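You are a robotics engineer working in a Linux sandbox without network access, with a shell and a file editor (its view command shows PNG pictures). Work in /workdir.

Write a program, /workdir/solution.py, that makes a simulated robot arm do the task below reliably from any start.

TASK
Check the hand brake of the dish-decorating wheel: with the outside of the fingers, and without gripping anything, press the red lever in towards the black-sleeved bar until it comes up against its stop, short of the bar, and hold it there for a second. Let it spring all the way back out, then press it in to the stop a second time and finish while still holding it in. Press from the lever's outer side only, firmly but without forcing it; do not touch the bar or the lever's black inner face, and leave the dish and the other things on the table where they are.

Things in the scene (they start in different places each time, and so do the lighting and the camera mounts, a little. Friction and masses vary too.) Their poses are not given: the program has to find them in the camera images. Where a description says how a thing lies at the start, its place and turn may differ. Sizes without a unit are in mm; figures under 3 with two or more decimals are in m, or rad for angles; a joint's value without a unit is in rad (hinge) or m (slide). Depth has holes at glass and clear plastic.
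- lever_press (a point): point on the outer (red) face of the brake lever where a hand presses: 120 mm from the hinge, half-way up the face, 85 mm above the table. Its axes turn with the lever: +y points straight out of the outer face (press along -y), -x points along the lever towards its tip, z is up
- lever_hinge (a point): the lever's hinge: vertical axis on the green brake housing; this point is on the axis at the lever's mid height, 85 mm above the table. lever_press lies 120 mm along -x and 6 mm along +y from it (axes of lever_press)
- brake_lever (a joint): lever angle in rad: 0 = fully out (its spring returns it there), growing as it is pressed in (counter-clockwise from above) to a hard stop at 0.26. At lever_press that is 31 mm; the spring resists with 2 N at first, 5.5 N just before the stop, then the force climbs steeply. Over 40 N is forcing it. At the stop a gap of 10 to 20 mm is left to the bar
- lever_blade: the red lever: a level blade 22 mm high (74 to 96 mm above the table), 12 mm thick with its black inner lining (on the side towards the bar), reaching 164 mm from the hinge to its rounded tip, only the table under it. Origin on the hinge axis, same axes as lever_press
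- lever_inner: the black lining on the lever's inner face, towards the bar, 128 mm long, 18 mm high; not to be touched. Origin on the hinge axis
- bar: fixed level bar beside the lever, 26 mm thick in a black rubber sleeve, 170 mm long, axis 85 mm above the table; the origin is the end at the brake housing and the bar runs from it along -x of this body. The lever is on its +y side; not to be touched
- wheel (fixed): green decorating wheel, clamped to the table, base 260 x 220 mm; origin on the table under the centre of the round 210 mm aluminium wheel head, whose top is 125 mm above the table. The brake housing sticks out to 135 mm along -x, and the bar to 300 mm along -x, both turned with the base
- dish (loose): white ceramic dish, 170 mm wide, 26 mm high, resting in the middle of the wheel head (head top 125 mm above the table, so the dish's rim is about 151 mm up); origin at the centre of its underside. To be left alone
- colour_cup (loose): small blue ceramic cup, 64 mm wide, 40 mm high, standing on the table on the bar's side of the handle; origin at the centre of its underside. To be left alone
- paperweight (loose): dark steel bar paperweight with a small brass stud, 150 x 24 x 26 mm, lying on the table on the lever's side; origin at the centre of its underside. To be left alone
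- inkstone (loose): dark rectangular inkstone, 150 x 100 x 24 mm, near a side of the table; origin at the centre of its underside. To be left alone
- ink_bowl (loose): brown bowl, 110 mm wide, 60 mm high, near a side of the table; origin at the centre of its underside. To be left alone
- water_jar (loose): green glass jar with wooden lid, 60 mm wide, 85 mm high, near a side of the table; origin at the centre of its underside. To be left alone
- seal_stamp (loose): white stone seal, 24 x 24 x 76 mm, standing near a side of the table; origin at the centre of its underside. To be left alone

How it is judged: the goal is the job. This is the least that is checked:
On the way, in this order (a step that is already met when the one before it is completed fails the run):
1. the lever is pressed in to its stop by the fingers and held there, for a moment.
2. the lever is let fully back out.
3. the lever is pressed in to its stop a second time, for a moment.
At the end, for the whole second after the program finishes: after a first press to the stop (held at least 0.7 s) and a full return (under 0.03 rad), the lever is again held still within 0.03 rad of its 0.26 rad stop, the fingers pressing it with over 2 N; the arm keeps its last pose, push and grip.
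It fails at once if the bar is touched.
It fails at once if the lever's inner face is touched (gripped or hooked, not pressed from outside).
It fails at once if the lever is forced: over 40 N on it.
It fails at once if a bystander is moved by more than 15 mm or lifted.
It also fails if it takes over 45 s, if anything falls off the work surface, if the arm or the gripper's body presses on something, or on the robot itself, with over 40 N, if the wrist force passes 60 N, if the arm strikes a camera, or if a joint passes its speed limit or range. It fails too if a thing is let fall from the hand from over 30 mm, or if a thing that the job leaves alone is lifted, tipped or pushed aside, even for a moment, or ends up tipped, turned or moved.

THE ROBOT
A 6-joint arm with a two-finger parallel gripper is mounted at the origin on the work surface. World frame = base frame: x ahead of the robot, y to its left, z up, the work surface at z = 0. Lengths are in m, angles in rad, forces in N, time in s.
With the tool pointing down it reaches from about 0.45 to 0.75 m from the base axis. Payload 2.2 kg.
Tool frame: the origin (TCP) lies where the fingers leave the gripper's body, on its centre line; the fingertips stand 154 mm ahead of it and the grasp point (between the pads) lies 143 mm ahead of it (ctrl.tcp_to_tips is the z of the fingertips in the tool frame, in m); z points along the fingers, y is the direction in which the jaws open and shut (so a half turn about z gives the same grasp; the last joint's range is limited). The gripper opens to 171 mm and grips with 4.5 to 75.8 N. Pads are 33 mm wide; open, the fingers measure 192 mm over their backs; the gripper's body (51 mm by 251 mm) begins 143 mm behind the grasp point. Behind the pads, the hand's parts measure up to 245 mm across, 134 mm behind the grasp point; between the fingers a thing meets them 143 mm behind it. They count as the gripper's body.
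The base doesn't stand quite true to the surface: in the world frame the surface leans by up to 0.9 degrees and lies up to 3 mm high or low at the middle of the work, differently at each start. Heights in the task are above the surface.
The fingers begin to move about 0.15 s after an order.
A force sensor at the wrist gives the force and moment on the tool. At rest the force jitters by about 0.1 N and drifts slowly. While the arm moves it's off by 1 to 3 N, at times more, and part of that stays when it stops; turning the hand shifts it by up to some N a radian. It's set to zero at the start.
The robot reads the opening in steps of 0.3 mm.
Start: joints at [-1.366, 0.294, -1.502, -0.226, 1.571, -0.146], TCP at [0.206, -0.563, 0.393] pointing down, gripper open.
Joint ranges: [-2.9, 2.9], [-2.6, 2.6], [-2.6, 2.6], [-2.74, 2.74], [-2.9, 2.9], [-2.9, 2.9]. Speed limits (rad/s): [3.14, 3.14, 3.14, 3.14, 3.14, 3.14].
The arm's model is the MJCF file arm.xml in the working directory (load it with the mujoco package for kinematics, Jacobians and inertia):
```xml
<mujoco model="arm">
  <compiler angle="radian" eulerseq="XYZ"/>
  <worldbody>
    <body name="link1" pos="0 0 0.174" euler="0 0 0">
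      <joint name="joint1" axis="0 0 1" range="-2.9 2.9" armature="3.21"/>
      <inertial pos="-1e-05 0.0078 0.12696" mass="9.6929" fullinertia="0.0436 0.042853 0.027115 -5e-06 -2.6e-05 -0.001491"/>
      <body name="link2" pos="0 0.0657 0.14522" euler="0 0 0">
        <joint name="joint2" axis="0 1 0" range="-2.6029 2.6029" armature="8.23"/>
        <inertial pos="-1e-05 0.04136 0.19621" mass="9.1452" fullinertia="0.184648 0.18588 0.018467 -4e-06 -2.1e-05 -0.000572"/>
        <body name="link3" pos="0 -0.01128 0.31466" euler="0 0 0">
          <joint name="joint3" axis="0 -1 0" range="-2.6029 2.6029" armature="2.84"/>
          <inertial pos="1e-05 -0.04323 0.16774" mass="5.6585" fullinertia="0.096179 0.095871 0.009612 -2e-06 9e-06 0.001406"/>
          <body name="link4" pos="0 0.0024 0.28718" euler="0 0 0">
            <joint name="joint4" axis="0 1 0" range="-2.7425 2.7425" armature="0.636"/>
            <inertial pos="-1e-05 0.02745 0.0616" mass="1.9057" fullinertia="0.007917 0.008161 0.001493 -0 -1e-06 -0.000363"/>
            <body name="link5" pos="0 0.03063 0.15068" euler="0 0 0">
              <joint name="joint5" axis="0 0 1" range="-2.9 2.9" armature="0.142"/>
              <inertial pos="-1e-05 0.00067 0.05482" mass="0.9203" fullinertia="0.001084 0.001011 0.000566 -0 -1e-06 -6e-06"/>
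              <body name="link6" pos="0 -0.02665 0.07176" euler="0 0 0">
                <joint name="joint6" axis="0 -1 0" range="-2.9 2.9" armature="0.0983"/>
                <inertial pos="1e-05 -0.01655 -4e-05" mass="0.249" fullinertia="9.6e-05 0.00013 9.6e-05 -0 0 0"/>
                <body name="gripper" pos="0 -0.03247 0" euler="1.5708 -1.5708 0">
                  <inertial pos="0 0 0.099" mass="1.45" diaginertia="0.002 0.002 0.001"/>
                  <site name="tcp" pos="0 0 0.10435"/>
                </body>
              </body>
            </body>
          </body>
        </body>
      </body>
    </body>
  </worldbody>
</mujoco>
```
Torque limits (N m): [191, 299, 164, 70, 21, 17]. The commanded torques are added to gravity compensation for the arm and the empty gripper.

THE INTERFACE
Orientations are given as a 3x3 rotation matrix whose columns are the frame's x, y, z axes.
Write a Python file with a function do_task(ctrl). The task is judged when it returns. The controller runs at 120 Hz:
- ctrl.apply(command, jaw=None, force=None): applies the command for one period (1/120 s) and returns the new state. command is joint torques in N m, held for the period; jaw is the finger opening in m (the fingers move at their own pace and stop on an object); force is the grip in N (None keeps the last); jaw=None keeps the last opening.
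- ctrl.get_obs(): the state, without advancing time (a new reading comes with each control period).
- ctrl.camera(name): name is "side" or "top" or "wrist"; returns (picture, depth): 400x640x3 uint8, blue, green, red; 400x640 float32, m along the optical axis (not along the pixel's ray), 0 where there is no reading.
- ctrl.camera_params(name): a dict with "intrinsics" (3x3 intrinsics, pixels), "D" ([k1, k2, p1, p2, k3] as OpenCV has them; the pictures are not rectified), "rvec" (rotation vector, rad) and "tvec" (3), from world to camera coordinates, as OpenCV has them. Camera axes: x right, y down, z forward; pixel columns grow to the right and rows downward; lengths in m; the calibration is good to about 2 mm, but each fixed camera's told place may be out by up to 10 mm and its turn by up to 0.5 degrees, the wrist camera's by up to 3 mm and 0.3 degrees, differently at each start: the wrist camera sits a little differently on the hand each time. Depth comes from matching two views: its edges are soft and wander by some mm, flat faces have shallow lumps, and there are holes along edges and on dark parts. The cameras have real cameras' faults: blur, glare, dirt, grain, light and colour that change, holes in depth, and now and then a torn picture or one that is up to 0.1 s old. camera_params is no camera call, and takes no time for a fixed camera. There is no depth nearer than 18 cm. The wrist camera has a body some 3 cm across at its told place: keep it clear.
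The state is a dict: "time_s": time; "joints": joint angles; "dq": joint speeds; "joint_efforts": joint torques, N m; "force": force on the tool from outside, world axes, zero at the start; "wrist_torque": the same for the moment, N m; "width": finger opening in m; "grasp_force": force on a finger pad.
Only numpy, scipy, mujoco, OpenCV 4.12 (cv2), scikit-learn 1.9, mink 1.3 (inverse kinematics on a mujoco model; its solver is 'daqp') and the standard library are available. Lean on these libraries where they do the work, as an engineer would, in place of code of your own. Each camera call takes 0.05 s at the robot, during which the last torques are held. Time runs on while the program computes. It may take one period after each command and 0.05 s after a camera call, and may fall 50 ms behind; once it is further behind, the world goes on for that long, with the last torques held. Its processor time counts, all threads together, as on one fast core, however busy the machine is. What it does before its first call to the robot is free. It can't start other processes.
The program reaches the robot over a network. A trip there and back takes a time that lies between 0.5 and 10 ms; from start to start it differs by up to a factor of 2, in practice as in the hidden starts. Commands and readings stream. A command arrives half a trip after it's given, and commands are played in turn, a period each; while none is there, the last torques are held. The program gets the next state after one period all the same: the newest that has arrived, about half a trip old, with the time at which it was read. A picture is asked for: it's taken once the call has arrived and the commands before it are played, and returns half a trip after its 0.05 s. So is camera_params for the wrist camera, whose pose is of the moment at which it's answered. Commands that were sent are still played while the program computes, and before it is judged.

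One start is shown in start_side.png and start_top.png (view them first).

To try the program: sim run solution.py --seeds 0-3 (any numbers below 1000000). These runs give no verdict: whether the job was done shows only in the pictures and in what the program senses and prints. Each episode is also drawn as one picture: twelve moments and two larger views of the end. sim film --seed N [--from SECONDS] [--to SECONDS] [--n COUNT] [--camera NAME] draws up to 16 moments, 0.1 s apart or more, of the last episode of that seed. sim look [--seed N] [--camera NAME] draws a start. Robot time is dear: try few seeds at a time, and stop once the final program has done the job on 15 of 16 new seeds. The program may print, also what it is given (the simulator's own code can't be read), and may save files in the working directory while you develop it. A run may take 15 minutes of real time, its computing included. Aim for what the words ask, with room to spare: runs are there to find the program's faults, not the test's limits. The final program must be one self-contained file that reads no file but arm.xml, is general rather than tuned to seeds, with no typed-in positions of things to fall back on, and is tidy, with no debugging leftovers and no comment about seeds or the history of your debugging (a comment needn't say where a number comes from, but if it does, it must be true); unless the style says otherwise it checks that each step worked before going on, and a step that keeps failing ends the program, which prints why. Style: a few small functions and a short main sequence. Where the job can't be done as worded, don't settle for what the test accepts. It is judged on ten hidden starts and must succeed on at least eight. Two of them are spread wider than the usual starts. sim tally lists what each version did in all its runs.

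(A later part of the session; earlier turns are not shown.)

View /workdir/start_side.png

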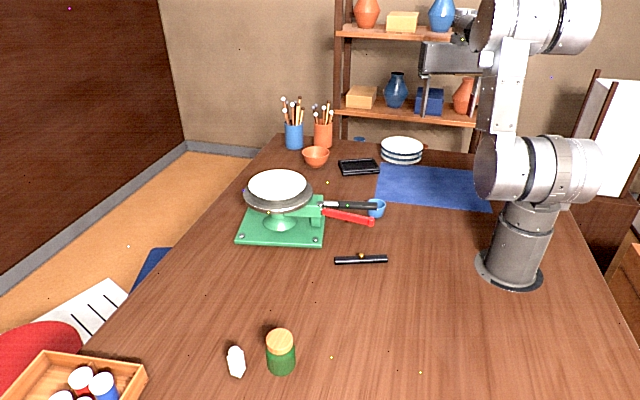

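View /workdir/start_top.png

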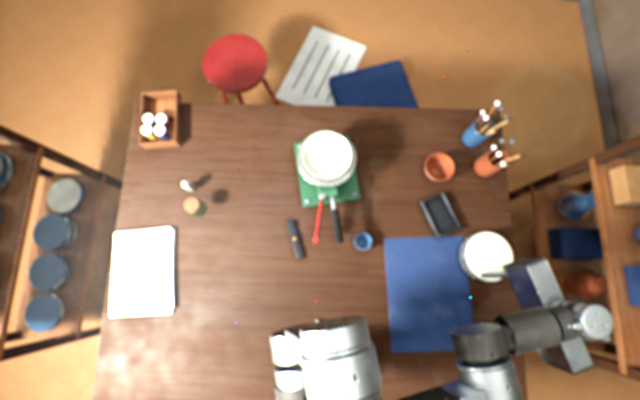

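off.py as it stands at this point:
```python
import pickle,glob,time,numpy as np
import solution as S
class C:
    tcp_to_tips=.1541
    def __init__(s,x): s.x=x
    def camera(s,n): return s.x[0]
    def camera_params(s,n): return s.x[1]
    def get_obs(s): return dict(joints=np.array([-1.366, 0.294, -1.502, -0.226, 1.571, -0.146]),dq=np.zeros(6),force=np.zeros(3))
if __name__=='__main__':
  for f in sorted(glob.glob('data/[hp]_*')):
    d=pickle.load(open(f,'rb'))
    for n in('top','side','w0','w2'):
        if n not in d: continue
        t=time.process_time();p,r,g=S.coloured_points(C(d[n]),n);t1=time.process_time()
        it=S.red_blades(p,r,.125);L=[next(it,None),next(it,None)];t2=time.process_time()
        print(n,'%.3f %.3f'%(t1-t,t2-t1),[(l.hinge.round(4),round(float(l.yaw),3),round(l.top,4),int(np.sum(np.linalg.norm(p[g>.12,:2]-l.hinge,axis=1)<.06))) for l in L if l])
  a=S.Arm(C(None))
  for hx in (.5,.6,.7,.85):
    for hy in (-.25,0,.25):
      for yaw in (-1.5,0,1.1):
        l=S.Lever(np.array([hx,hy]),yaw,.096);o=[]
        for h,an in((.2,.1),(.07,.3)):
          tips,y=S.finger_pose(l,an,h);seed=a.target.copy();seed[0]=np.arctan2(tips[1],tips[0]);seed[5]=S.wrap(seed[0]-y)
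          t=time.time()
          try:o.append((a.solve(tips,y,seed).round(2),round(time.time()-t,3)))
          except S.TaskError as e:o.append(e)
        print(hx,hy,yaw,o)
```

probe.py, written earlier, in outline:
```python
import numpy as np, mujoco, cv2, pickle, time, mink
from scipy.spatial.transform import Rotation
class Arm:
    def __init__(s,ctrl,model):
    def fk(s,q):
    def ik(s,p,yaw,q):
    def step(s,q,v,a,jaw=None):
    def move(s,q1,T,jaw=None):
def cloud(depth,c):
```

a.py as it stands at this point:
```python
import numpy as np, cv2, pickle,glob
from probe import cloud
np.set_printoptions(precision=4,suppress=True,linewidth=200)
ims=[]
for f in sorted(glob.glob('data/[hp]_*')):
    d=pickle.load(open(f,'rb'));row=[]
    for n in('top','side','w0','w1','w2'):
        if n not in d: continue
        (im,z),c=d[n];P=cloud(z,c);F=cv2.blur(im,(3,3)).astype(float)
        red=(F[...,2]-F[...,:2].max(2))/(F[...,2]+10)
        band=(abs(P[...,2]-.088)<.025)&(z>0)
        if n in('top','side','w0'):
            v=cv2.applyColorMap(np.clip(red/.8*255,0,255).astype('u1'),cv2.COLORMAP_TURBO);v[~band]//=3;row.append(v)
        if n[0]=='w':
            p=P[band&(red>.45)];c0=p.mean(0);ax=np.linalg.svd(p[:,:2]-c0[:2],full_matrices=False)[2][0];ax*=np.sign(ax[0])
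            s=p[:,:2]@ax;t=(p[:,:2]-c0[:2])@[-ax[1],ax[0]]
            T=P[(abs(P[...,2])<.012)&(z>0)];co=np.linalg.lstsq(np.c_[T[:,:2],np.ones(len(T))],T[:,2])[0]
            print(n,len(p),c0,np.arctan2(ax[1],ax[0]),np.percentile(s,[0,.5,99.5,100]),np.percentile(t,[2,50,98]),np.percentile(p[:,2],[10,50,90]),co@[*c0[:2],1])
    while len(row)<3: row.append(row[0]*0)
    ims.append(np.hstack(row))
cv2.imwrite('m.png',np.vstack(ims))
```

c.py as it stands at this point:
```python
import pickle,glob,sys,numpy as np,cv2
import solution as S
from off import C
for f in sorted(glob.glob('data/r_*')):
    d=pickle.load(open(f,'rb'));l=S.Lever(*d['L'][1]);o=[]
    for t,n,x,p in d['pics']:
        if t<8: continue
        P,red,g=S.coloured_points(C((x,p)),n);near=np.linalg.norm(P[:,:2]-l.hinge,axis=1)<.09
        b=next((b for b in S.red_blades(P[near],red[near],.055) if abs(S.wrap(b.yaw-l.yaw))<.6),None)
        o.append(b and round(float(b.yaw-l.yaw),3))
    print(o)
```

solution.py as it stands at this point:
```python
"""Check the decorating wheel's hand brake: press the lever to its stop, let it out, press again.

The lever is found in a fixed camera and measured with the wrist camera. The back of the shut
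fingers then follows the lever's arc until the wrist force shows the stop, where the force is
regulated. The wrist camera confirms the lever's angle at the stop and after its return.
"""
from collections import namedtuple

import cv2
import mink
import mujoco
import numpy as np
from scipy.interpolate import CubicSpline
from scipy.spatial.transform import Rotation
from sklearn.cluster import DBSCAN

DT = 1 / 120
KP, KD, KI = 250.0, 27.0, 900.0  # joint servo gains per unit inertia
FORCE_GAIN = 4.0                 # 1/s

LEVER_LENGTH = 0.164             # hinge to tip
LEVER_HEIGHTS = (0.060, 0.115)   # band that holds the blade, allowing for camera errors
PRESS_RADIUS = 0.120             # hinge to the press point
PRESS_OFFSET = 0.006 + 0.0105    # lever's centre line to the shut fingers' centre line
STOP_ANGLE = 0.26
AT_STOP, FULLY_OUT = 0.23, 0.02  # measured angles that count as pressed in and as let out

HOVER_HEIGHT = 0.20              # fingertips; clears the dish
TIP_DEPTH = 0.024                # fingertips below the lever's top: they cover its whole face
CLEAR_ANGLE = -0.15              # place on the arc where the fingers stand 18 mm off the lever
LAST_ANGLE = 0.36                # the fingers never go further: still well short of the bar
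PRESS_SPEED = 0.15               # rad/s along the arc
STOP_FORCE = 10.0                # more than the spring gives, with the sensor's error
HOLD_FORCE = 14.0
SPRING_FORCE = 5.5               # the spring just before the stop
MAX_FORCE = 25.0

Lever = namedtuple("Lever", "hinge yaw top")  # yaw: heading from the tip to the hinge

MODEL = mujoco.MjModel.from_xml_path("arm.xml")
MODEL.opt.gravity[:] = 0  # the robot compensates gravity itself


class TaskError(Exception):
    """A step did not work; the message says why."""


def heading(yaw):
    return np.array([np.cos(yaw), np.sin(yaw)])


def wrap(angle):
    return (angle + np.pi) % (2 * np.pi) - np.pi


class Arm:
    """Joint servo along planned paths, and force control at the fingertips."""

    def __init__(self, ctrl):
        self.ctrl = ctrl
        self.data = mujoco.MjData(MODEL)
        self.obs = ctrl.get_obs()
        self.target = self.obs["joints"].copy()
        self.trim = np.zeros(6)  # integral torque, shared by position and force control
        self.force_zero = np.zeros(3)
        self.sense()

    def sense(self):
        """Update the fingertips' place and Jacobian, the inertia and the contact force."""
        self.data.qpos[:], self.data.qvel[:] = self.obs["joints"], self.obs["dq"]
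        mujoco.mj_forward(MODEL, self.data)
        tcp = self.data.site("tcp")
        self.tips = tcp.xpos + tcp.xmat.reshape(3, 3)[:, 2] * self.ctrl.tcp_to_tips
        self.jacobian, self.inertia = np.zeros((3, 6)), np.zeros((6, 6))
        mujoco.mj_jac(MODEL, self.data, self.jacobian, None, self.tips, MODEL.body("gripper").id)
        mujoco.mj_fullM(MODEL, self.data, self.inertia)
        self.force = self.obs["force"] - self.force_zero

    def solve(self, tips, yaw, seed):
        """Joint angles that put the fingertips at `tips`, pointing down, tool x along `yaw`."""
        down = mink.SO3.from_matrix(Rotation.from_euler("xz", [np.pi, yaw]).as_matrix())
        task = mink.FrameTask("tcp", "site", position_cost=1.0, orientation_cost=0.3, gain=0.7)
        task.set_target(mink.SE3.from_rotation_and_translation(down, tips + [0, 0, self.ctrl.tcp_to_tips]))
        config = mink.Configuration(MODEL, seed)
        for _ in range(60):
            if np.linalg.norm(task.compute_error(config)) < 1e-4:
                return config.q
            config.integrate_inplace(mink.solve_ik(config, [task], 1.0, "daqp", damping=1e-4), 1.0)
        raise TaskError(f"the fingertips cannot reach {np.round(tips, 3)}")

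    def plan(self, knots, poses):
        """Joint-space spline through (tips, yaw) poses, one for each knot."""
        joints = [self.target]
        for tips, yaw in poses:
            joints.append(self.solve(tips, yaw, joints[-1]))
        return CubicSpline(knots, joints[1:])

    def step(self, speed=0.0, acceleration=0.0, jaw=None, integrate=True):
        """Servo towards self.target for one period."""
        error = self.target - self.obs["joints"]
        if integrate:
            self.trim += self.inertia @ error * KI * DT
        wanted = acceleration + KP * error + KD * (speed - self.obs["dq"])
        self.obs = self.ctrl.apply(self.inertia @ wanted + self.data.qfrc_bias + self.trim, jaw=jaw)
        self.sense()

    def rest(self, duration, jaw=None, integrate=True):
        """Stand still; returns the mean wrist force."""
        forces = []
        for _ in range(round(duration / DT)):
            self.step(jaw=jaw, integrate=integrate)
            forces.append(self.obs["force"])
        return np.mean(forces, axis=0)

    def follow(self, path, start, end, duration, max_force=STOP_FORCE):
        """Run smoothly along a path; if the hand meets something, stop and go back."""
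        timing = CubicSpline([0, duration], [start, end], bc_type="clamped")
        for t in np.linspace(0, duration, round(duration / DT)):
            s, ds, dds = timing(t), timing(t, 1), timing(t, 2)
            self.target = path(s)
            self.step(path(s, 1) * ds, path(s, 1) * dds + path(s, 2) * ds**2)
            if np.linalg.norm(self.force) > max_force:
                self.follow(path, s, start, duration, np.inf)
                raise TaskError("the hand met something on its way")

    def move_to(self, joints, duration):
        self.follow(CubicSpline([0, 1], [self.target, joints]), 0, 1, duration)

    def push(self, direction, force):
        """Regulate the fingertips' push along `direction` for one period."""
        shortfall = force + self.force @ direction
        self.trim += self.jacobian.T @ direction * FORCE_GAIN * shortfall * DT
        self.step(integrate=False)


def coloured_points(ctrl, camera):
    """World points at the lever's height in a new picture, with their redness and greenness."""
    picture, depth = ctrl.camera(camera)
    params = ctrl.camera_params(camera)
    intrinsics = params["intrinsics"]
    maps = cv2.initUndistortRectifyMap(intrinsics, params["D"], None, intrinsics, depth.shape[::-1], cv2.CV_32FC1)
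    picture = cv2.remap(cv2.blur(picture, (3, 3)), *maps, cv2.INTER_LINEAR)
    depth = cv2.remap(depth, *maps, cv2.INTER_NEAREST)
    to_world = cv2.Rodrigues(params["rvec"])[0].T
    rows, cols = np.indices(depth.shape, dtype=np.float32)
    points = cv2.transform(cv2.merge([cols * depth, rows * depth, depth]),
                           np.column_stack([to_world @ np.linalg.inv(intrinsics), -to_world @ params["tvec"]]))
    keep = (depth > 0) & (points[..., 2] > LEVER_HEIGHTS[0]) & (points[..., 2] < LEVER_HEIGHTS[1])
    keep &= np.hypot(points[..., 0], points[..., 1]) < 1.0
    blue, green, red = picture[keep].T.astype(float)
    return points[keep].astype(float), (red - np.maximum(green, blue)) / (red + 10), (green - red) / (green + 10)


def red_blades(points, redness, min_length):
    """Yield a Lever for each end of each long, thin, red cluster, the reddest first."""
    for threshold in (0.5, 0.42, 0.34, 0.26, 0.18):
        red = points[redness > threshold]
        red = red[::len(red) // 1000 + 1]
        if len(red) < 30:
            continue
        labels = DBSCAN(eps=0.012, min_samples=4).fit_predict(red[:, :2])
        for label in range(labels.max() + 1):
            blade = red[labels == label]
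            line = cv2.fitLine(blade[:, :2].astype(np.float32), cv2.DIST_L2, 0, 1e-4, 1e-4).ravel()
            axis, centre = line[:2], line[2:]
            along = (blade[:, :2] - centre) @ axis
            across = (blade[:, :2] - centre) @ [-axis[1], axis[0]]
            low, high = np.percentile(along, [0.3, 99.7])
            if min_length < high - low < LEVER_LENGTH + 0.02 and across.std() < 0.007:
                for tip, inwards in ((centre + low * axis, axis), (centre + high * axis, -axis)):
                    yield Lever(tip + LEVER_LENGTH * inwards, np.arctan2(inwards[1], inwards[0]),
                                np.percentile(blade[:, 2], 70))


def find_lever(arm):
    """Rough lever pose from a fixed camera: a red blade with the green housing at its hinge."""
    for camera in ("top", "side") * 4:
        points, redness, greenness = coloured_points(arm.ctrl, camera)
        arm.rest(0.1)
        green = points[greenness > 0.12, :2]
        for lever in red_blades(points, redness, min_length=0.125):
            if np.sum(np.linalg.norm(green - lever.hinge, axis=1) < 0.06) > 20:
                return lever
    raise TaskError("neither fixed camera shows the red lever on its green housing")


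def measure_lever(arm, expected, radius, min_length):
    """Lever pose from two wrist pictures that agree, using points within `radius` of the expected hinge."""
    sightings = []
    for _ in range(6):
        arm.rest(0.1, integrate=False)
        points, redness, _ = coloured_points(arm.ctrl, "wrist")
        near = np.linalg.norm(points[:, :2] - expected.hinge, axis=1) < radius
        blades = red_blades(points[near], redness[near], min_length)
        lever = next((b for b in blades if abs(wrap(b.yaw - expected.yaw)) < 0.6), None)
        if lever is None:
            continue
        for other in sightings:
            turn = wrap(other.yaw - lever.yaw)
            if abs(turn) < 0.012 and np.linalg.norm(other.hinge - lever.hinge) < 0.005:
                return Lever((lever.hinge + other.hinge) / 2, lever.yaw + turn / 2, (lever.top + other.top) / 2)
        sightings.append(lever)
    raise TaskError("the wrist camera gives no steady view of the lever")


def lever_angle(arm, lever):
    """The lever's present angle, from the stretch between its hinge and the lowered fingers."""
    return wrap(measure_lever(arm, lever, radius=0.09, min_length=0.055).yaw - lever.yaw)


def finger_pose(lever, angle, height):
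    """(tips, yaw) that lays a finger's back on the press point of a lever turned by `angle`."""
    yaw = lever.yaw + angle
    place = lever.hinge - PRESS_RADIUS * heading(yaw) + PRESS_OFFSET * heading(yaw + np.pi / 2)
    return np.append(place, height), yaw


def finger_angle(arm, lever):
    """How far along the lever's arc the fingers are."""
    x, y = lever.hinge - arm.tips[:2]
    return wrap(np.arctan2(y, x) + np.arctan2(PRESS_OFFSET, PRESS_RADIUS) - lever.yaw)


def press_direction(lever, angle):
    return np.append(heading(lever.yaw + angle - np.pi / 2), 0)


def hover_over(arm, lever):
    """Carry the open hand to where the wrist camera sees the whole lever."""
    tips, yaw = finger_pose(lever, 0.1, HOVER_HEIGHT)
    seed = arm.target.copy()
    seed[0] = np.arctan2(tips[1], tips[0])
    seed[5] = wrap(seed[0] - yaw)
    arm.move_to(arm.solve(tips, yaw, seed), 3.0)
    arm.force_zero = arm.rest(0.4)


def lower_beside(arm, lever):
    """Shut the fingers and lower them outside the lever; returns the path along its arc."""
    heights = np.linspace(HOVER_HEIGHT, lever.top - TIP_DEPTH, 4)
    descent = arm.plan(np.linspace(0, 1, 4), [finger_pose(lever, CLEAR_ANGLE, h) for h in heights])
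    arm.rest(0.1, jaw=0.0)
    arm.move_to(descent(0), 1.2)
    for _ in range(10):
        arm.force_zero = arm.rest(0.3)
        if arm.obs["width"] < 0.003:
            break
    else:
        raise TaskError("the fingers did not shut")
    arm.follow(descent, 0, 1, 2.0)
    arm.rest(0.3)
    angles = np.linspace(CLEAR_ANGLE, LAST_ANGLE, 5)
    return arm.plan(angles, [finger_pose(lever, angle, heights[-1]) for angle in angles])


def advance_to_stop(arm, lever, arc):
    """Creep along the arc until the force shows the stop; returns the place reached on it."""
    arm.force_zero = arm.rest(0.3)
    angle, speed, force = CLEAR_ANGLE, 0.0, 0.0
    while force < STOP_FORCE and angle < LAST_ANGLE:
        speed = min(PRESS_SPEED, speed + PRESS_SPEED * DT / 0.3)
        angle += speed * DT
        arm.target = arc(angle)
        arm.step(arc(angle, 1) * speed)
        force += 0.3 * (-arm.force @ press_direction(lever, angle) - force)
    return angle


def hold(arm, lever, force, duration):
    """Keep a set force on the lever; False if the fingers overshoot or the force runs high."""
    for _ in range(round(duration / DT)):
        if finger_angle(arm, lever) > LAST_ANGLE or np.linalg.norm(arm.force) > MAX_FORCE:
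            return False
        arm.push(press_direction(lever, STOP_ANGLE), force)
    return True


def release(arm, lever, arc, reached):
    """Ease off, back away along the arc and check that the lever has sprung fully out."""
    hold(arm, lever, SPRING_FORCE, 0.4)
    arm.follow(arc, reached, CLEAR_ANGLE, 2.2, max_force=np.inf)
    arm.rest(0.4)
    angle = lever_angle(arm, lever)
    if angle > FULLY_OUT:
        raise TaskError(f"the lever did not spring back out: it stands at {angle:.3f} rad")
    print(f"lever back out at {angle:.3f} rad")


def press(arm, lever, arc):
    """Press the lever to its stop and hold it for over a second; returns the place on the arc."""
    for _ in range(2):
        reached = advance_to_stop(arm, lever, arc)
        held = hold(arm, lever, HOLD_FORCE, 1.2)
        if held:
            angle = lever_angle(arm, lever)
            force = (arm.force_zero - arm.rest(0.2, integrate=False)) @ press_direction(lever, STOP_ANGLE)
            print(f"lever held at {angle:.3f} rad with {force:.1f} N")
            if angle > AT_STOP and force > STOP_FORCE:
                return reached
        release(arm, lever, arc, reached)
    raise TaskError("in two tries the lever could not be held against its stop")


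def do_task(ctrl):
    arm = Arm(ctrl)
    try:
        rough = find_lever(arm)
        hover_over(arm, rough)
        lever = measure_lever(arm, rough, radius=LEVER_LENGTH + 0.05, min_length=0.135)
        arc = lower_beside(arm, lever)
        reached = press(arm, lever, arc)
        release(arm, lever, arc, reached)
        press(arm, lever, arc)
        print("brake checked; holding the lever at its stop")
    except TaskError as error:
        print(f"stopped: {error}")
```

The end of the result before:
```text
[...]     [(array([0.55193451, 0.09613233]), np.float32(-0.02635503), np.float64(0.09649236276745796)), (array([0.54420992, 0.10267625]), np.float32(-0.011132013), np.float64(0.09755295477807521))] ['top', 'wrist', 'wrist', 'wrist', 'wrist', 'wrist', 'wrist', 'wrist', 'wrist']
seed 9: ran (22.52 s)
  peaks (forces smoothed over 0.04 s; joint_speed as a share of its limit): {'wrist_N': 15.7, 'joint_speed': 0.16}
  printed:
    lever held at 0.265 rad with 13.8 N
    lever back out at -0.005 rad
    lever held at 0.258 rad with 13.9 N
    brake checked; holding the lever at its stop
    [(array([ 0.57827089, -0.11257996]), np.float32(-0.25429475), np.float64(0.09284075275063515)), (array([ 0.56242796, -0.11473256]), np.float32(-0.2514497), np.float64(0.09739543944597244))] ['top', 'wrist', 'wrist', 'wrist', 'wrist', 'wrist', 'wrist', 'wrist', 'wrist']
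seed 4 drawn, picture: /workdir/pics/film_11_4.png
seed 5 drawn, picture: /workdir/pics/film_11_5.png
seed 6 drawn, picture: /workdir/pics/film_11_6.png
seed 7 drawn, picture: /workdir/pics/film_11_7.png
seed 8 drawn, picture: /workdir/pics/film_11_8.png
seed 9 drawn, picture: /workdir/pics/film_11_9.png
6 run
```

```bash
cd /workdir; sim film --seed 7 --from 21.2 --to 22.6 --n 8 --camera wrist; cat > d.py <<'E'
import pickle,glob,sys,numpy as np,cv2
import solution as S
from off import C
for f in sorted(glob.glob('data/r_*'))[2:]:
    d=pickle.load(open(f,'rb'));l=S.Lever(*d['L'][1]);L=d['log'];o=[]
    for t,n,x,p in d['pics'][:2]:
        P,red,g=S.coloured_points(C((x,p)),n);u=S.heading(l.yaw);xy=(P[:,:2]-l.hinge)@np.c_[u,[-u[1],u[0]]]
        on=(xy[:,0]<-.02)&(xy[:,0]>-.17)&(abs(xy[:,1])<.015)
        o.append((n,np.percentile(red[on],[50,80]).round(2),int(np.sum(np.linalg.norm(P[g>.12,:2]-l.hinge,axis=1)<.06)),len(list(S.red_blades(P,red,.13)))//2))
    i=np.argmax(L[:,26]>.3)
    class A: tips=L[i,22:25]
    print(o,'minr %.3f q3 %.2f'%(np.hypot(L[:,22],L[:,23]).min(),L[:,3].min()),'touch t %.1f ang %.3f'%(L[i,0],S.finger_angle(A,l)),'F before %.1f'%np.linalg.norm(L[:i,19:22],axis=1).max(),'gap %.3f'%np.diff(L[:,0]).max())
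E
python3 d.py
```

```text
picture: /workdir/pics/part_0_7.png
[('top', array([0.56, 0.59]), 150, 5), ('wrist', array([0.54, 0.57]), 3480, 5)] minr 0.593 q3 -1.69 touch t 9.2 ang 0.002 F before 3.4 gap 0.067
[('top', array([0.34, 0.4 ]), 198, 2), ('wrist', array([0.64, 0.69]), 3264, 5)] minr 0.504 q3 -2.17 touch t 9.2 ang 0.003 F before 3.2 gap 0.067
[('top', array([0.59, 0.62]), 140, 5), ('wrist', array([0.48, 0.52]), 3322, 5)] minr 0.478 q3 -2.26 touch t 9.2 ang 0.001 F before 3.8 gap 0.067
[('top', array([0.54, 0.56]), 143, 5), ('wrist', array([0.53, 0.59]), 3684, 5)] minr 0.524 q3 -2.09 touch t 9.4 ang 0.003 F before 4.2 gap 0.067
[('top', array([0.65, 0.67]), 137, 5), ('wrist', array([0.43, 0.52]), 3023, 4)] minr 0.433 q3 -2.42 touch t 9.2 ang 0.004 F before 4.3 gap 0.067
[('top', array([0.3 , 0.39]), 120, 1), ('wrist', array([0.43, 0.52]), 1964, 4)] minr 0.453 q3 -2.35 touch t 9.2 ang -0.004 F before 3.2 gap 0.067
```

View /workdir/pics/part_0_7.png

```bash
cd /workdir; python3 - <<'E'
import pickle,glob,numpy as np,cv2
r=[]
for f in sorted(glob.glob('data/r_*'))[2:]:
    d=pickle.load(open(f,'rb'));r.append(np.hstack([d['pics'][i][2][0] for i in (0,1,3)]))
cv2.imwrite('m.png',cv2.resize(np.vstack(r),None,fx=.7,fy=.7,interpolation=cv2.INTER_AREA))
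E
```

View /workdir/m.png

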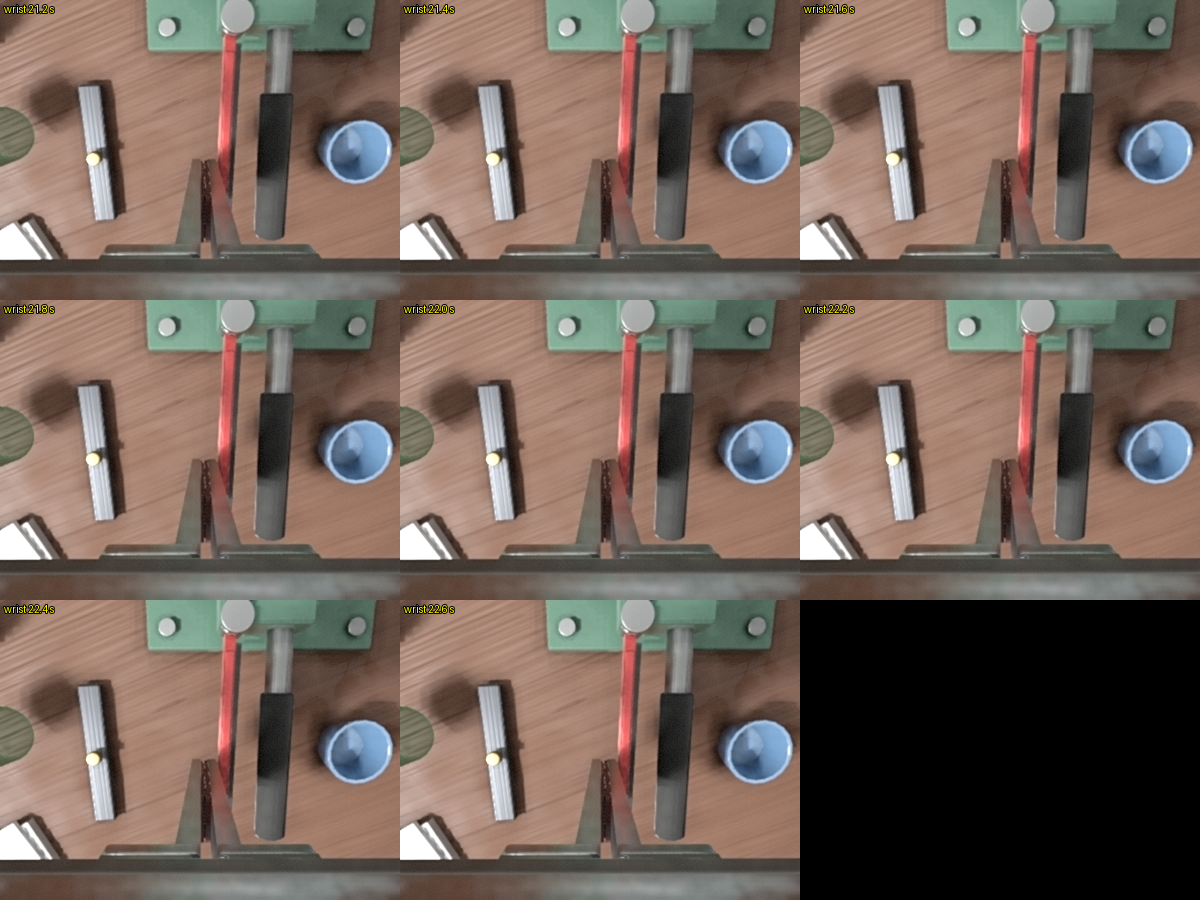

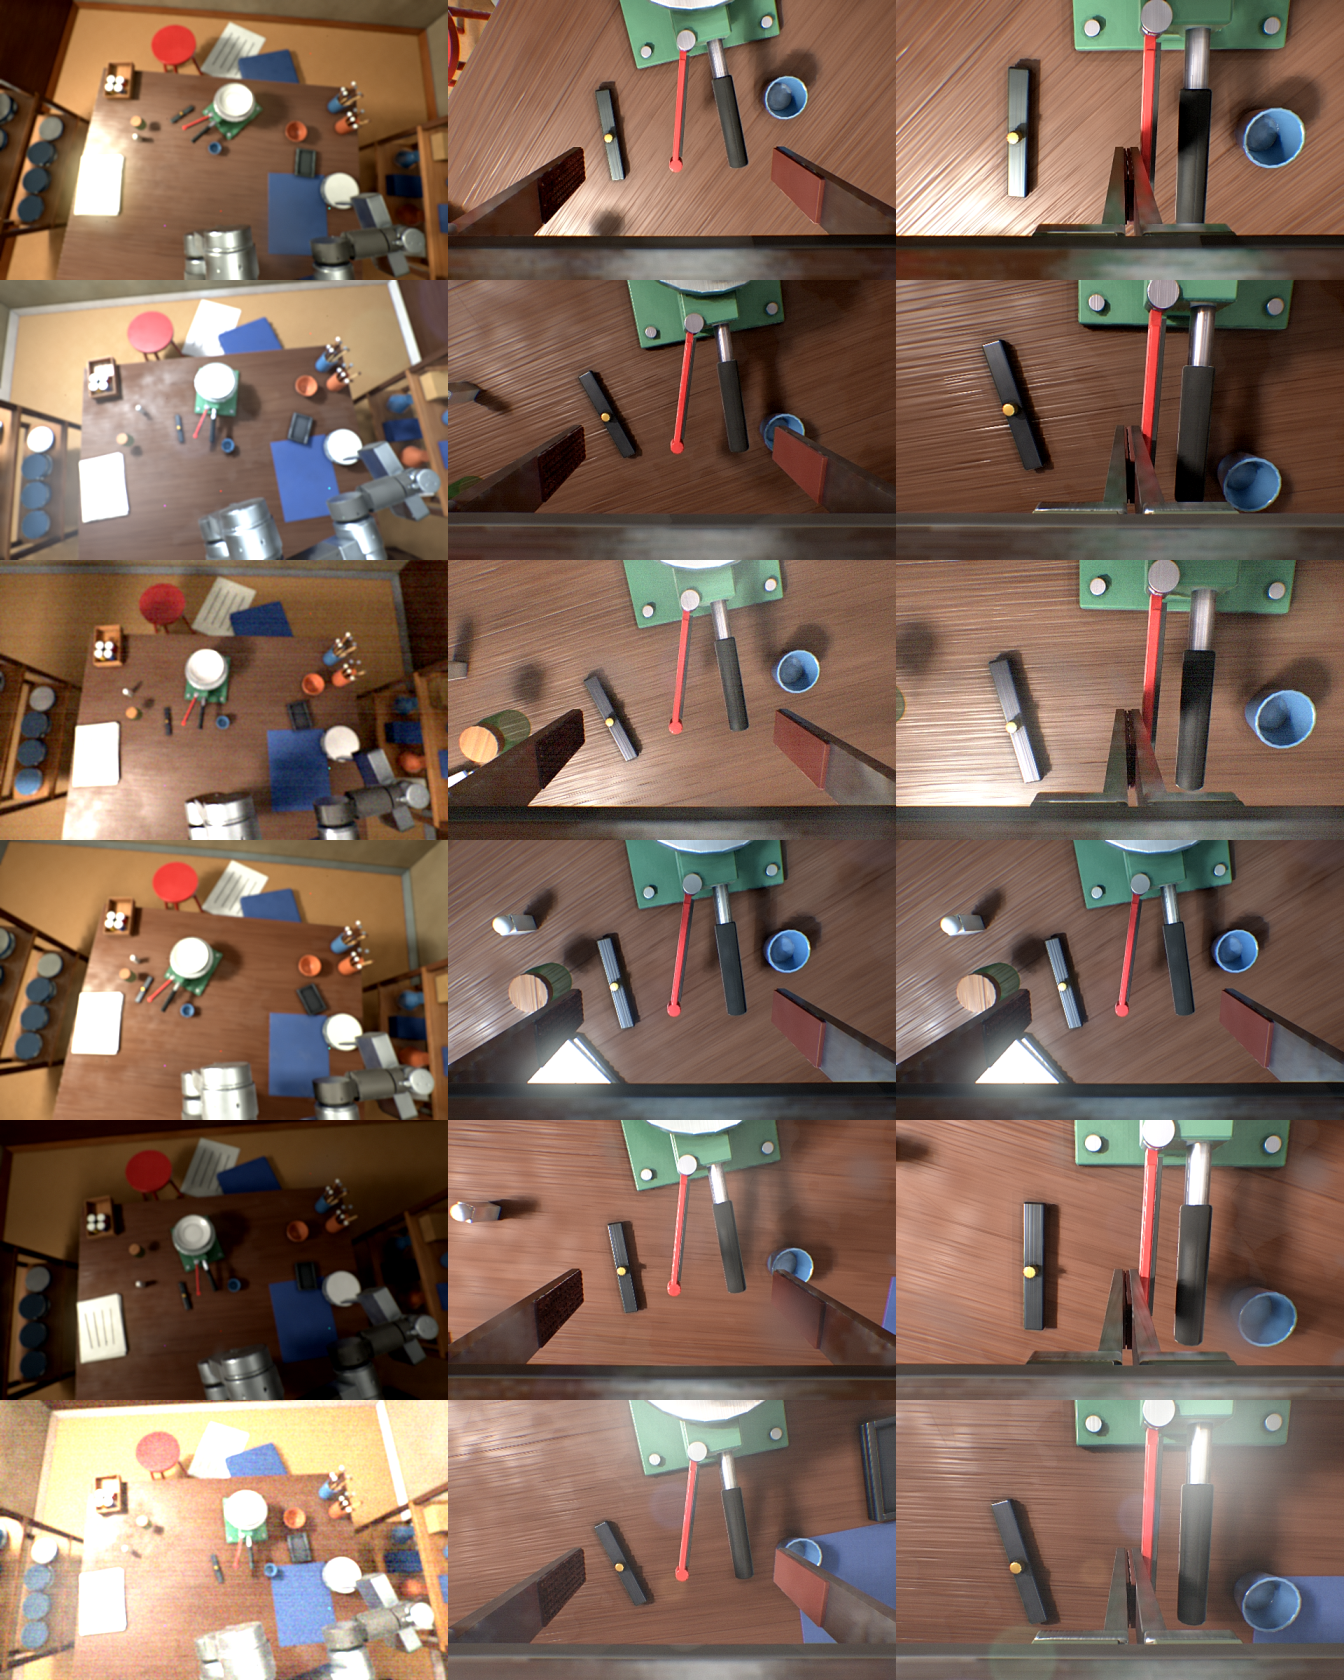

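```bash
cd /workdir; python3 - <<'E'
import pickle,glob,numpy as np,cv2
from probe import cloud
def ms(im):
    b,g,r=cv2.split(cv2.blur(im,(3,3)).astype(float))
    return (r-np.maximum(g,b))/(r+10),(r-g-np.maximum(g-b,0))/(r+10)
for f in sorted(glob.glob('data/r_*'))[1:]:
    d=pickle.load(open(f,'rb'));h,y,_=d['L'][1];u=np.array([np.cos(y),np.sin(y)])
    for t,n,x,p in d['pics'][:2]:
        P=cloud(x[1],p);xy=(P[...,:2]-h)@np.c_[u,[-u[1],u[0]]]
        on=(xy[...,0]<-.02)&(xy[...,0]>-.17)&(abs(xy[...,1])<(.015 if n=='top' else .003))&(P[...,2]>.06)&(P[...,2]<.12)
        tb=(np.linalg.norm(xy+[.1,0],axis=2)<.12)&(abs(P[...,2])<.02)&(abs(xy[...,1])>.025)
        print(n,[(np.percentile(m[on],[10,50]).round(2),np.percentile(m[tb],[50,95]).round(2)) for m in ms(x[0])])
E
```

```text
top [(array([0.42, 0.56]), array([0.26, 0.32])), (array([0.3 , 0.49]), array([0.09, 0.15]))]
wrist [(array([0.52, 0.56]), array([0.25, 0.3 ])), (array([0.49, 0.54]), array([0.12, 0.15]))]
top [(array([0.42, 0.56]), array([0.26, 0.32])), (array([0.3 , 0.49]), array([0.09, 0.15]))]
wrist [(array([0.52, 0.56]), array([0.25, 0.3 ])), (array([0.49, 0.54]), array([0.12, 0.15]))]
top [(array([0.23, 0.34]), array([0.12, 0.18])), (array([0.26, 0.37]), array([0.09, 0.12]))]
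wrist [(array([0.64, 0.68]), array([0.31, 0.41])), (array([0.62, 0.66]), array([0.15, 0.24]))]
top [(array([0.44, 0.59]), array([0.28, 0.34])), (array([0.36, 0.55]), array([0.13, 0.23]))]
wrist [(array([0.48, 0.51]), array([0.21, 0.25])), (array([0.46, 0.49]), array([0.1 , 0.15]))]
top [(array([0.41, 0.54]), array([0.28, 0.36])), (array([0.3 , 0.48]), array([0.11, 0.18]))]
wrist [(array([0.52, 0.58]), array([0.21, 0.25])), (array([0.55, 0.61]), array([0.13, 0.16]))]
top [(array([0.58, 0.65]), array([0.4, 0.6])), (array([0.5, 0.6]), array([0.19, 0.52]))]
wrist [(array([0.4 , 0.49]), array([0.27, 0.32])), (array([0.38, 0.49]), array([0.16, 0.19]))]
top [(array([0.23, 0.3 ]), array([0.28, 0.36])), (array([0.14, 0.22]), array([0.12, 0.27]))]
wrist [(array([0.39, 0.48]), array([0.24, 0.28])), (array([0.4 , 0.48]), array([0.15, 0.18]))]
```

```bash
cd /workdir; python3 - <<'E'
s=open('solution.py').read()
def rep(a,b):
    global s
    assert s.count(a)==1,a
    s=s.replace(a,b)
rep("(0.060, 0.115)","(0.060, 0.122)")
rep("MODEL.opt.gravity[:] = 0  # the robot compensates gravity itself\n","MODEL.opt.gravity[:] = 0           # the robot compensates gravity itself\nMODEL.jnt_range[:] += [0.1, -0.1]  # plan well inside the joint ranges\n")
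a=s.index('        """Joint angles that put');b=s.index("    def plan(")
s=s[:a]+'''        """Joint angles that put the fingertips at `tips`, pointing down, tool x along `yaw`.

        The hand may lean a little where a joint's range leaves no other way to get there.
        """
        down = mink.SO3.from_matrix(Rotation.from_euler("xz", [np.pi, yaw]).as_matrix())
        task = mink.FrameTask("tcp", "site", position_cost=1.0, orientation_cost=0.02, gain=0.5)
        task.set_target(mink.SE3.from_rotation_and_translation(down, tips))
        config = mink.Configuration(self.tip_model, seed)
        for _ in range(60):
            change = mink.solve_ik(config, [task], 1.0, "daqp", damping=1e-5)
            config.integrate_inplace(change, 1.0)
            if np.abs(change).max() < 1e-5:
                break
        error = task.compute_error(config)
        if np.linalg.norm(error[:3]) > 0.002 or np.linalg.norm(error[3:]) > 0.3:
            raise TaskError(f"the fingertips cannot reach {np.round(tips, 3)}")
        return config.q

'''.replace("self.tip_model","MODEL")+s[b:]
rep('''        self.ctrl = ctrl
''','''        self.ctrl = ctrl
        self.site = MODEL.site("tcp").id
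        MODEL.site_pos[self.site, 2] += ctrl.tcp_to_tips  # work with the fingertips as tool point
''')
rep('''        tcp = self.data.site("tcp")
        self.tips = tcp.xpos + tcp.xmat.reshape(3, 3)[:, 2] * self.ctrl.tcp_to_tips
''','''        self.tips = self.data.site_xpos[self.site].copy()
''')
rep('''mujoco.mj_jac(MODEL, self.data, self.jacobian, None, self.tips, MODEL.body("gripper").id)''','''mujoco.mj_jacSite(MODEL, self.data, self.jacobian, None, self.site)''')
rep('''    """World points at the lever's height in a new picture, with their redness and greenness."""''','''    """World points at the lever's height in a new picture, with their redness and greenness.

    Redness is counted from that of the picture as a whole, which is mostly brown table.
    """''')
a=s.index("    blue, green, red = picture[keep]");b=s.index("def red_blades")
s=s[:a]+'''    blue, green, red = cv2.split(picture.astype(np.float32))
    redness = (red - green - np.maximum(green - blue, 0)) / (red + 10)  # low for brown and orange
    greenness = (green - red) / (green + 10)
    return points[keep].astype(float), redness[keep] - np.median(redness[::4, ::4]), greenness[keep]


'''+s[b:]
rep("(0.5, 0.42, 0.34, 0.26, 0.18)","(0.3, 0.24, 0.18, 0.13, 0.09)")
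rep("eps=0.012","eps=0.018")
rep("axis, centre = line[:2], line[2:]","axis, centre = line.astype(float).reshape(2, 2)")
rep("1e-4, 1e-4).ravel()","1e-4, 1e-4)")
rep("greenness > 0.12","greenness > 0.08")
rep('''    """Lever pose from two wrist pictures that agree, using points within `radius` of the expected hinge."""''','''    """Lever pose from two wrist pictures that agree, or None.

    Only points within `radius` of the expected hinge are used.
    """''')
rep('''    raise TaskError("the wrist camera gives no steady view of the lever")
''','''    return None
''')
rep('''    return wrap(measure_lever(arm, lever, radius=0.09, min_length=0.055).yaw - lever.yaw)
''','''    seen = measure_lever(arm, lever, radius=0.09, min_length=0.055)
    if seen is None:
        raise TaskError("the wrist camera has lost sight of the lever")
    return wrap(seen.yaw - lever.yaw)
''')
a=s.index("def hover_over");b=s.index("def lower_beside")
s=s[:a]+'''def survey(arm, rough):
    """Carry the open hand over the lever and measure it, if need be from a second viewpoint."""
    for angle, duration in ((0.1, 3.0), (-0.2, 1.2)):
        tips, yaw = finger_pose(rough, angle, HOVER_HEIGHT)
        seed = arm.target.copy()
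        seed[0] = np.arctan2(tips[1], tips[0])
        seed[5] = np.clip(wrap(seed[0] - yaw), *MODEL.jnt_range[5])
        arm.move_to(arm.solve(tips, yaw, seed), duration)
        arm.force_zero = arm.rest(0.4)
        lever = measure_lever(arm, rough, radius=LEVER_LENGTH + 0.05, min_length=0.135)
        if lever is not None:
            return lever
    raise TaskError("the wrist camera gives no steady view of the whole lever")


'''+s[b:]
rep('''        rough = find_lever(arm)
        hover_over(arm, rough)
        lever = measure_lever(arm, rough, radius=LEVER_LENGTH + 0.05, min_length=0.135)
''','''        lever = survey(arm, find_lever(arm))
''')
open('solution.py','w').write(s)
E
python3 off.py | cut -c1-210; python3 c.py; python3 - <<'E'
import pickle,glob,numpy as np
import solution as S
from off import C
np.set_printoptions(precision=3,suppress=True)
for f in sorted(glob.glob('data/r_*'))[2:]:
    d=pickle.load(open(f,'rb'));l=S.Lever(*d['L'][1])
    for t,n,x,p in d['pics'][:4]:
        if t>8: continue
        P,red,g=S.coloured_points(C((x,p)),n)
        print(n,[np.r_[b.hinge-l.hinge,b.yaw-l.yaw] for b in S.red_blades(P,red,.125) if np.sum(np.linalg.norm(P[g>.08,:2]-b.hinge,axis=1)<.06)>20])
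E
```

```text
top 0.028 0.008 [(array([ 0.5656, -0.0422]), -0.52, np.float64(0.094), 180), (array([0.4073, 0.0484]), 2.621, np.float64(0.094), 0)]
side 0.016 0.004 [(array([ 0.5659, -0.0247]), -0.481, np.float64(0.095), 330), (array([0.4111, 0.0561]), 2.66, np.float64(0.095), 0)]
w0 0.016 0.008 [(array([ 0.561 , -0.0316]), -0.51, np.float64(0.0943), 3281), (array([0.409 , 0.0533]), 2.632, np.float64(0.0943), 0)]
w2 0.016 0.009 [(array([ 0.562 , -0.0317]), -0.511, np.float64(0.0941), 2201), (array([0.4093, 0.054 ]), 2.63, np.float64(0.0941), 0)]
top 0.017 0.004 [(array([0.6701, 0.0626]), -1.06, np.float64(0.0852), 165), (array([0.5794, 0.2245]), 2.082, np.float64(0.0852), 0)]
side 0.016 0.004 [(array([0.6778, 0.065 ]), -1.023, np.float64(0.0853), 222), (array([0.5846, 0.2176]), 2.119, np.float64(0.0853), 0)]
w0 0.016 0.008 [(array([0.6785, 0.0661]), -1.022, np.float64(0.095), 3007), (array([0.5864, 0.2165]), 2.12, np.float64(0.095), 0)]
w2 0.016 0.010 [(array([0.6787, 0.0663]), -1.024, np.float64(0.095), 1468), (array([0.5872, 0.2164]), 2.118, np.float64(0.095), 0)]
top 0.016 0.004 [(array([ 0.6083, -0.0044]), 0.115, np.float64(0.0844), 179), (array([ 0.4263, -0.0254]), -3.027, np.float64(0.0844), 0)]
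side 0.015 0.018 []
0.5 -0.25 -1.5 [(array([-0.43,  0.06, -1.92, -0.41,  1.57,  0.97]), 0.005), (array([-0.45,  0.29, -2.22, -0.94,  1.57,  0.75]), 0.006)]
0.5 -0.25 0 [(array([-0.77, -0.14, -2.11, -0.41,  1.57, -0.87]), 0.004), (array([-0.81,  0.24, -2.31, -0.97,  1.57, -1.11]), 0.005)]
0.5 -0.25 1.1 [(array([-0.83,  0.23, -1.73, -0.39,  1.57, -2.03]), 0.004), (array([-0.82,  0.53, -1.83, -0.79,  1.57, -2.22]), 0.004)]
0.5 0 -1.5 [(array([ 0.07,  0.06, -1.93, -0.42,  1.57,  1.47]), 0.004), (array([ 0.06,  0.29, -2.23, -0.95,  1.57,  1.26]), 0.005)]
0.5 0 0 [(array([-0.22, -0.41, -2.3 , -0.32,  1.57, -0.32]), 0.004), (array([-0.27,  0.01, -2.5 , -0.87,  1.56, -0.57]), 0.005)]
0.5 0 1.1 [(array([-0.43, -0.13, -2.11, -0.41,  1.57, -1.63]), 0.005), (array([-0.43,  0.26, -2.27, -0.96,  1.57, -1.83]), 0.005)]
0.5 0.25 -1.5 [(array([ 0.5 ,  0.39, -1.51, -0.33,  1.57,  1.9 ]), 0.004), (array([ 0.52,  0.55, -1.8 , -0.77,  1.57,  1.72]), 0.004)]
0.5 0.25 0 [(array([ 0.4 , -0.12, -2.1 , -0.41,  1.57,  0.3 ]), 0.004), (array([ 0.35,  0.18, -2.38, -1.  ,  1.57,  0.05]), 0.005)]
0.5 0.25 1.1 [(array([ 0.13, -0.1 , -2.08, -0.41,  1.57, -1.07]), 0.004), (array([ 0.1 ,  0.28, -2.25, -0.95,  1.57, -1.3 ]), 0.005)]
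0.6 -0.25 -1.5 [(array([-0.36,  0.36, -1.55, -0.34,  1.57,  1.04]), 0.005), (array([-0.38,  0.52, -1.84, -0.79,  1.57,  0.82]), 0.004)]
0.6 -0.25 0 [(array([-0.64,  0.14, -1.83, -0.4 ,  1.57, -0.74]), 0.004), (array([-0.67,  0.44, -1.99, -0.86,  1.57, -0.97]), 0.005)]
0.6 -0.25 1.1 [(array([-0.72,  0.48, -1.38, -0.29,  1.57, -1.92]), 0.004), (array([-0.71,  0.73, -1.46, -0.62,  1.57, -2.11]), 0.004)]
0.6 0 -1.5 [(array([ 0.06,  0.35, -1.56, -0.34,  1.57,  1.46]), 0.004), (array([ 0.05,  0.51, -1.86, -0.8 ,  1.57,  1.25]), 0.004)]
0.6 0 0 [(array([-0.17, -0.05, -2.03, -0.42,  1.57, -0.27]), 0.004), (array([-0.22,  0.27, -2.25, -0.96,  1.57, -0.52]), 0.005)]
0.6 0 1.1 [(array([-0.35,  0.18, -1.79, -0.4 ,  1.57, -1.55]), 0.004), (array([-0.35,  0.49, -1.89, -0.81,  1.57, -1.75]), 0.005)]
0.6 0.25 -1.5 [(array([ 0.43,  0.65, -1.1 , -0.18,  1.57,  1.83]), 0.005), (array([ 0.44,  0.75, -1.42, -0.6 ,  1.57,  1.64]), 0.004)]
0.6 0.25 0 [(array([ 0.33,  0.16, -1.82, -0.4 ,  1.57,  0.23]), 0.004), (array([ 0.28,  0.39, -2.06, -0.88,  1.57, -0.02]), 0.004)]
0.6 0.25 1.1 [(array([ 0.1 ,  0.21, -1.75, -0.39,  1.57, -1.1 ]), 0.004), (array([ 0.08,  0.5 , -1.88, -0.81,  1.57, -1.32]), 0.004)]
0.7 -0.25 -1.5 [(array([-0.31,  0.67, -1.06, -0.17,  1.57,  1.09]), 0.005), (array([-0.32,  0.76, -1.39, -0.59,  1.57,  0.88]), 0.004)]
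0.7 -0.25 0 [(array([-0.54,  0.42, -1.47, -0.32,  1.57, -0.64]), 0.004), (array([-0.57,  0.65, -1.61, -0.69,  1.57, -0.87]), 0.004)]
0.7 -0.25 1.1 [(array([-0.63,  0.77, -0.89, -0.09,  1.57, -1.83]), 0.005), (array([-0.62,  0.99, -0.96, -0.37,  1.57, -2.02]), 0.005)]
0.7 0 -1.5 [(array([ 0.05,  0.67, -1.07, -0.17,  1.57,  1.45]), 0.005), (array([ 0.05,  0.76, -1.41, -0.59,  1.57,  1.25]), 0.004)]
0.7 0 0 [(array([-0.14,  0.27, -1.68, -0.38,  1.57, -0.24]), 0.004), (array([-0.19,  0.51, -1.87, -0.8 ,  1.57, -0.49]), 0.004)]
0.7 0 1.1 [(array([-0.3 ,  0.48, -1.37, -0.28,  1.57, -1.5 ]), 0.004), (array([-0.3 ,  0.73, -1.45, -0.61,  1.57, -1.7 ]), 0.004)]
0.7 0.25 -1.5 [(array([ 0.38,  1.09, -0.29,  0.19,  1.57,  1.78]), 0.011), (array([ 0.39,  1.02, -0.89, -0.34,  1.57,  1.59]), 0.005)]
0.7 0.25 0 [(array([ 0.28,  0.43, -1.45, -0.31,  1.57,  0.18]), 0.004), (array([ 0.24,  0.61, -1.68, -0.72,  1.57, -0.06]), 0.004)]
0.7 0.25 1.1 [(array([ 0.09,  0.5 , -1.34, -0.27,  1.57, -1.11]), 0.004), (array([ 0.07,  0.74, -1.43, -0.61,  1.57, -1.33]), 0.004)]
0.85 -0.25 -1.5 [(array([-0.26,  1.3 ,  0.  ,  0.11,  1.59,  1.14]), 0.004), (array([-0.27,  1.47, -0.  ,  0.08,  1.57,  0.93]), 0.011)]
0.85 -0.25 0 [(array([-0.44,  0.94, -0.58,  0.05,  1.57, -0.54]), 0.006), (array([-0.47,  1.07, -0.79, -0.29,  1.57, -0.77]), 0.006)]
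0.85 -0.25 1.1 [(array([-0.53,  1.32,  0.  ,  0.06,  1.59, -1.73]), 0.004), (array([-0.53,  1.55,  0.  , -0.19,  1.6 , -1.93]), 0.005)]
0.85 0 -1.5 [(array([0.03, 1.3 , 0.  , 0.11, 1.59, 1.43]), 0.004), (array([ 0.04,  1.46, -0.  ,  0.09,  1.57,  1.24]), 0.011)]
0.85 0 0 [(array([-0.11,  0.76, -0.92, -0.11,  1.57, -0.21]), 0.005), (array([-0.15,  0.9 , -1.14, -0.46,  1.57, -0.45]), 0.005)]
0.85 0 1.1 [(array([-0.24,  1.22, -0.03,  0.31,  1.57, -1.44]), 0.011), (array([-0.25,  1.35, -0.22,  0.  ,  1.57, -1.65]), 0.011)]
0.85 0.25 -1.5 [TaskError('the fingertips cannot reach [0.846 0.371 0.2  ]'), (array([ 0.31,  1.56, -0.  , -0.24,  1.6 ,  1.52]), 0.011)]
0.85 0.25 0 [(array([ 0.22,  0.96, -0.55,  0.06,  1.57,  0.12]), 0.007), (array([ 0.19,  1.02, -0.89, -0.34,  1.57, -0.11]), 0.005)]
0.85 0.25 1.1 [(array([ 0.07,  1.24, -0.  ,  0.3 ,  1.57, -1.13]), 0.011), (array([ 0.06,  1.4 , -0.11,  0.05,  1.57, -1.34]), 0.011)]
[0.264, 0.268, -0.01, -0.007, 0.262, 0.265]
[0.257, 0.256, -0.016, -0.014, 0.255, 0.253, -0.013, -0.012]
[0.257, 0.256, -0.016, -0.014, 0.255, 0.253]
[0.266, 0.263, -0.005, -0.002, 0.27, 0.264]
[0.258, 0.264, -0.007, -0.011, 0.256, 0.26]
[0.255, 0.253, -0.011, -0.012, 0.256, 0.253]
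[0.265, 0.268, 0.002, -0.001, 0.267, 0.266]
[0.258, 0.261, -0.013, -0.012, 0.257, 0.257]
top [array([-0.009, -0.003, -0.045]), array([-0.009, -0.003, -0.04 ]), array([-0.009, -0.003, -0.041]), array([-0.009, -0.003, -0.04 ]), array([-0.009, -0.003, -0.041])]
wrist [array([-0.   ,  0.   , -0.006]), array([-0.003,  0.005, -0.007]), array([-0.003,  0.004, -0.01 ]), array([-0.004,  0.005, -0.011]), array([-0.004,  0.004, -0.01 ])]
wrist [array([-0.   , -0.   , -0.007]), array([-0.001,  0.   , -0.011]), array([-0.002,  0.001, -0.012]), array([-0.002,  0.002, -0.012]), array([-0.003,  0.002, -0.011])]
top [array([ 0.004, -0.001,  0.015]), array([ 0.004, -0.001,  0.01 ]), array([ 0.004, -0.001,  0.013]), array([ 0.004, -0.002,  0.011]), array([ 0.003, -0.002,  0.009])]
wrist [array([-0.,  0.,  0.]), array([ 0.   , -0.   , -0.002]), array([-0.   ,  0.   , -0.001]), array([ 0., -0., -0.]), array([ 0., -0., -0.])]
wrist [array([ 0.001, -0.   , -0.001]), array([ 0.001, -0.   , -0.001]), array([ 0.002, -0.001,  0.001]), array([ 0.001, -0.   ,  0.001]), array([ 0.002, -0.001,  0.001])]
top [array([-0.003, -0.006, -0.02 ]), array([-0.003, -0.006, -0.021]), array([-0.003, -0.006, -0.023]), array([-0.003, -0.006, -0.021]), array([-0.003, -0.006, -0.021])]
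wrist [array([-0.004,  0.001, -0.003]), array([-0.004,  0.001, -0.004]), array([-0.006,  0.002, -0.004]), array([-0.005,  0.001, -0.007]), array([-0.005,  0.001, -0.006])]
wrist [array([ 0.   , -0.001, -0.005]), array([-0.002,  0.   , -0.006]), array([-0.003,  0.001, -0.005]), array([-0.003,  0.   , -0.006]), array([-0.003, -0.   , -0.008])]
top [array([-0.003, -0.004, -0.015]), array([-0.003, -0.004, -0.019]), array([-0.003, -0.004, -0.019]), array([-0.003, -0.004, -0.019]), array([-0.003, -0.005, -0.02 ])]
wrist [array([-0.  , -0.  , -0.01]), array([-0.  , -0.  , -0.01]), array([-0.  , -0.  , -0.01]), array([-0.   , -0.001, -0.011]), array([ 0.   , -0.001, -0.01 ])]
wrist [array([-0.003,  0.002, -0.007]), array([-0.003,  0.001, -0.01 ]), array([-0.004,  0.003, -0.012]), array([-0.002,  0.001, -0.01 ]), array([-0.002,  0.001, -0.009])]
wrist [array([-0.001,  0.001, -0.008]), array([-0.001,  0.   , -0.012]), array([-0.001,  0.   , -0.012]), array([-0.001,  0.   , -0.012]), array([-0.001, -0.   , -0.013])]
top [array([ 0.008, -0.007, -0.016]), array([ 0.008, -0.007, -0.016]), array([ 0.008, -0.007, -0.018]), array([ 0.008, -0.007, -0.017]), array([ 0.008, -0.007, -0.018])]
wrist [array([-0.   ,  0.   ,  0.001]), array([-0.001,  0.   ,  0.001]), array([ 0.   , -0.   , -0.001]), array([ 0.001, -0.   , -0.003]), array([ 0.001,  0.   , -0.002])]
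wrist [array([0.001, 0.   , 0.001]), array([-0.001, -0.   , -0.002]), array([ 0.001,  0.   , -0.002]), array([ 0.002,  0.   , -0.001]), array([ 0.002,  0.   , -0.002])]
top [array([0.016, 0.003, 0.002]), array([ 0.016,  0.002, -0.003]), array([ 0.016,  0.002, -0.003])]
wrist [array([-0.002,  0.001,  0.003]), array([-0.002,  0.001, -0.   ]), array([-0.001,  0.   , -0.001]), array([-0.   ,  0.   , -0.001]), array([-0.001,  0.001,  0.005])]
wrist [array([ 0.004, -0.001,  0.001]), array([ 0.004, -0.001,  0.001]), array([ 0.004, -0.001, -0.001]), array([ 0.004, -0.001,  0.001]), array([ 0.004, -0.001,  0.002])]
```

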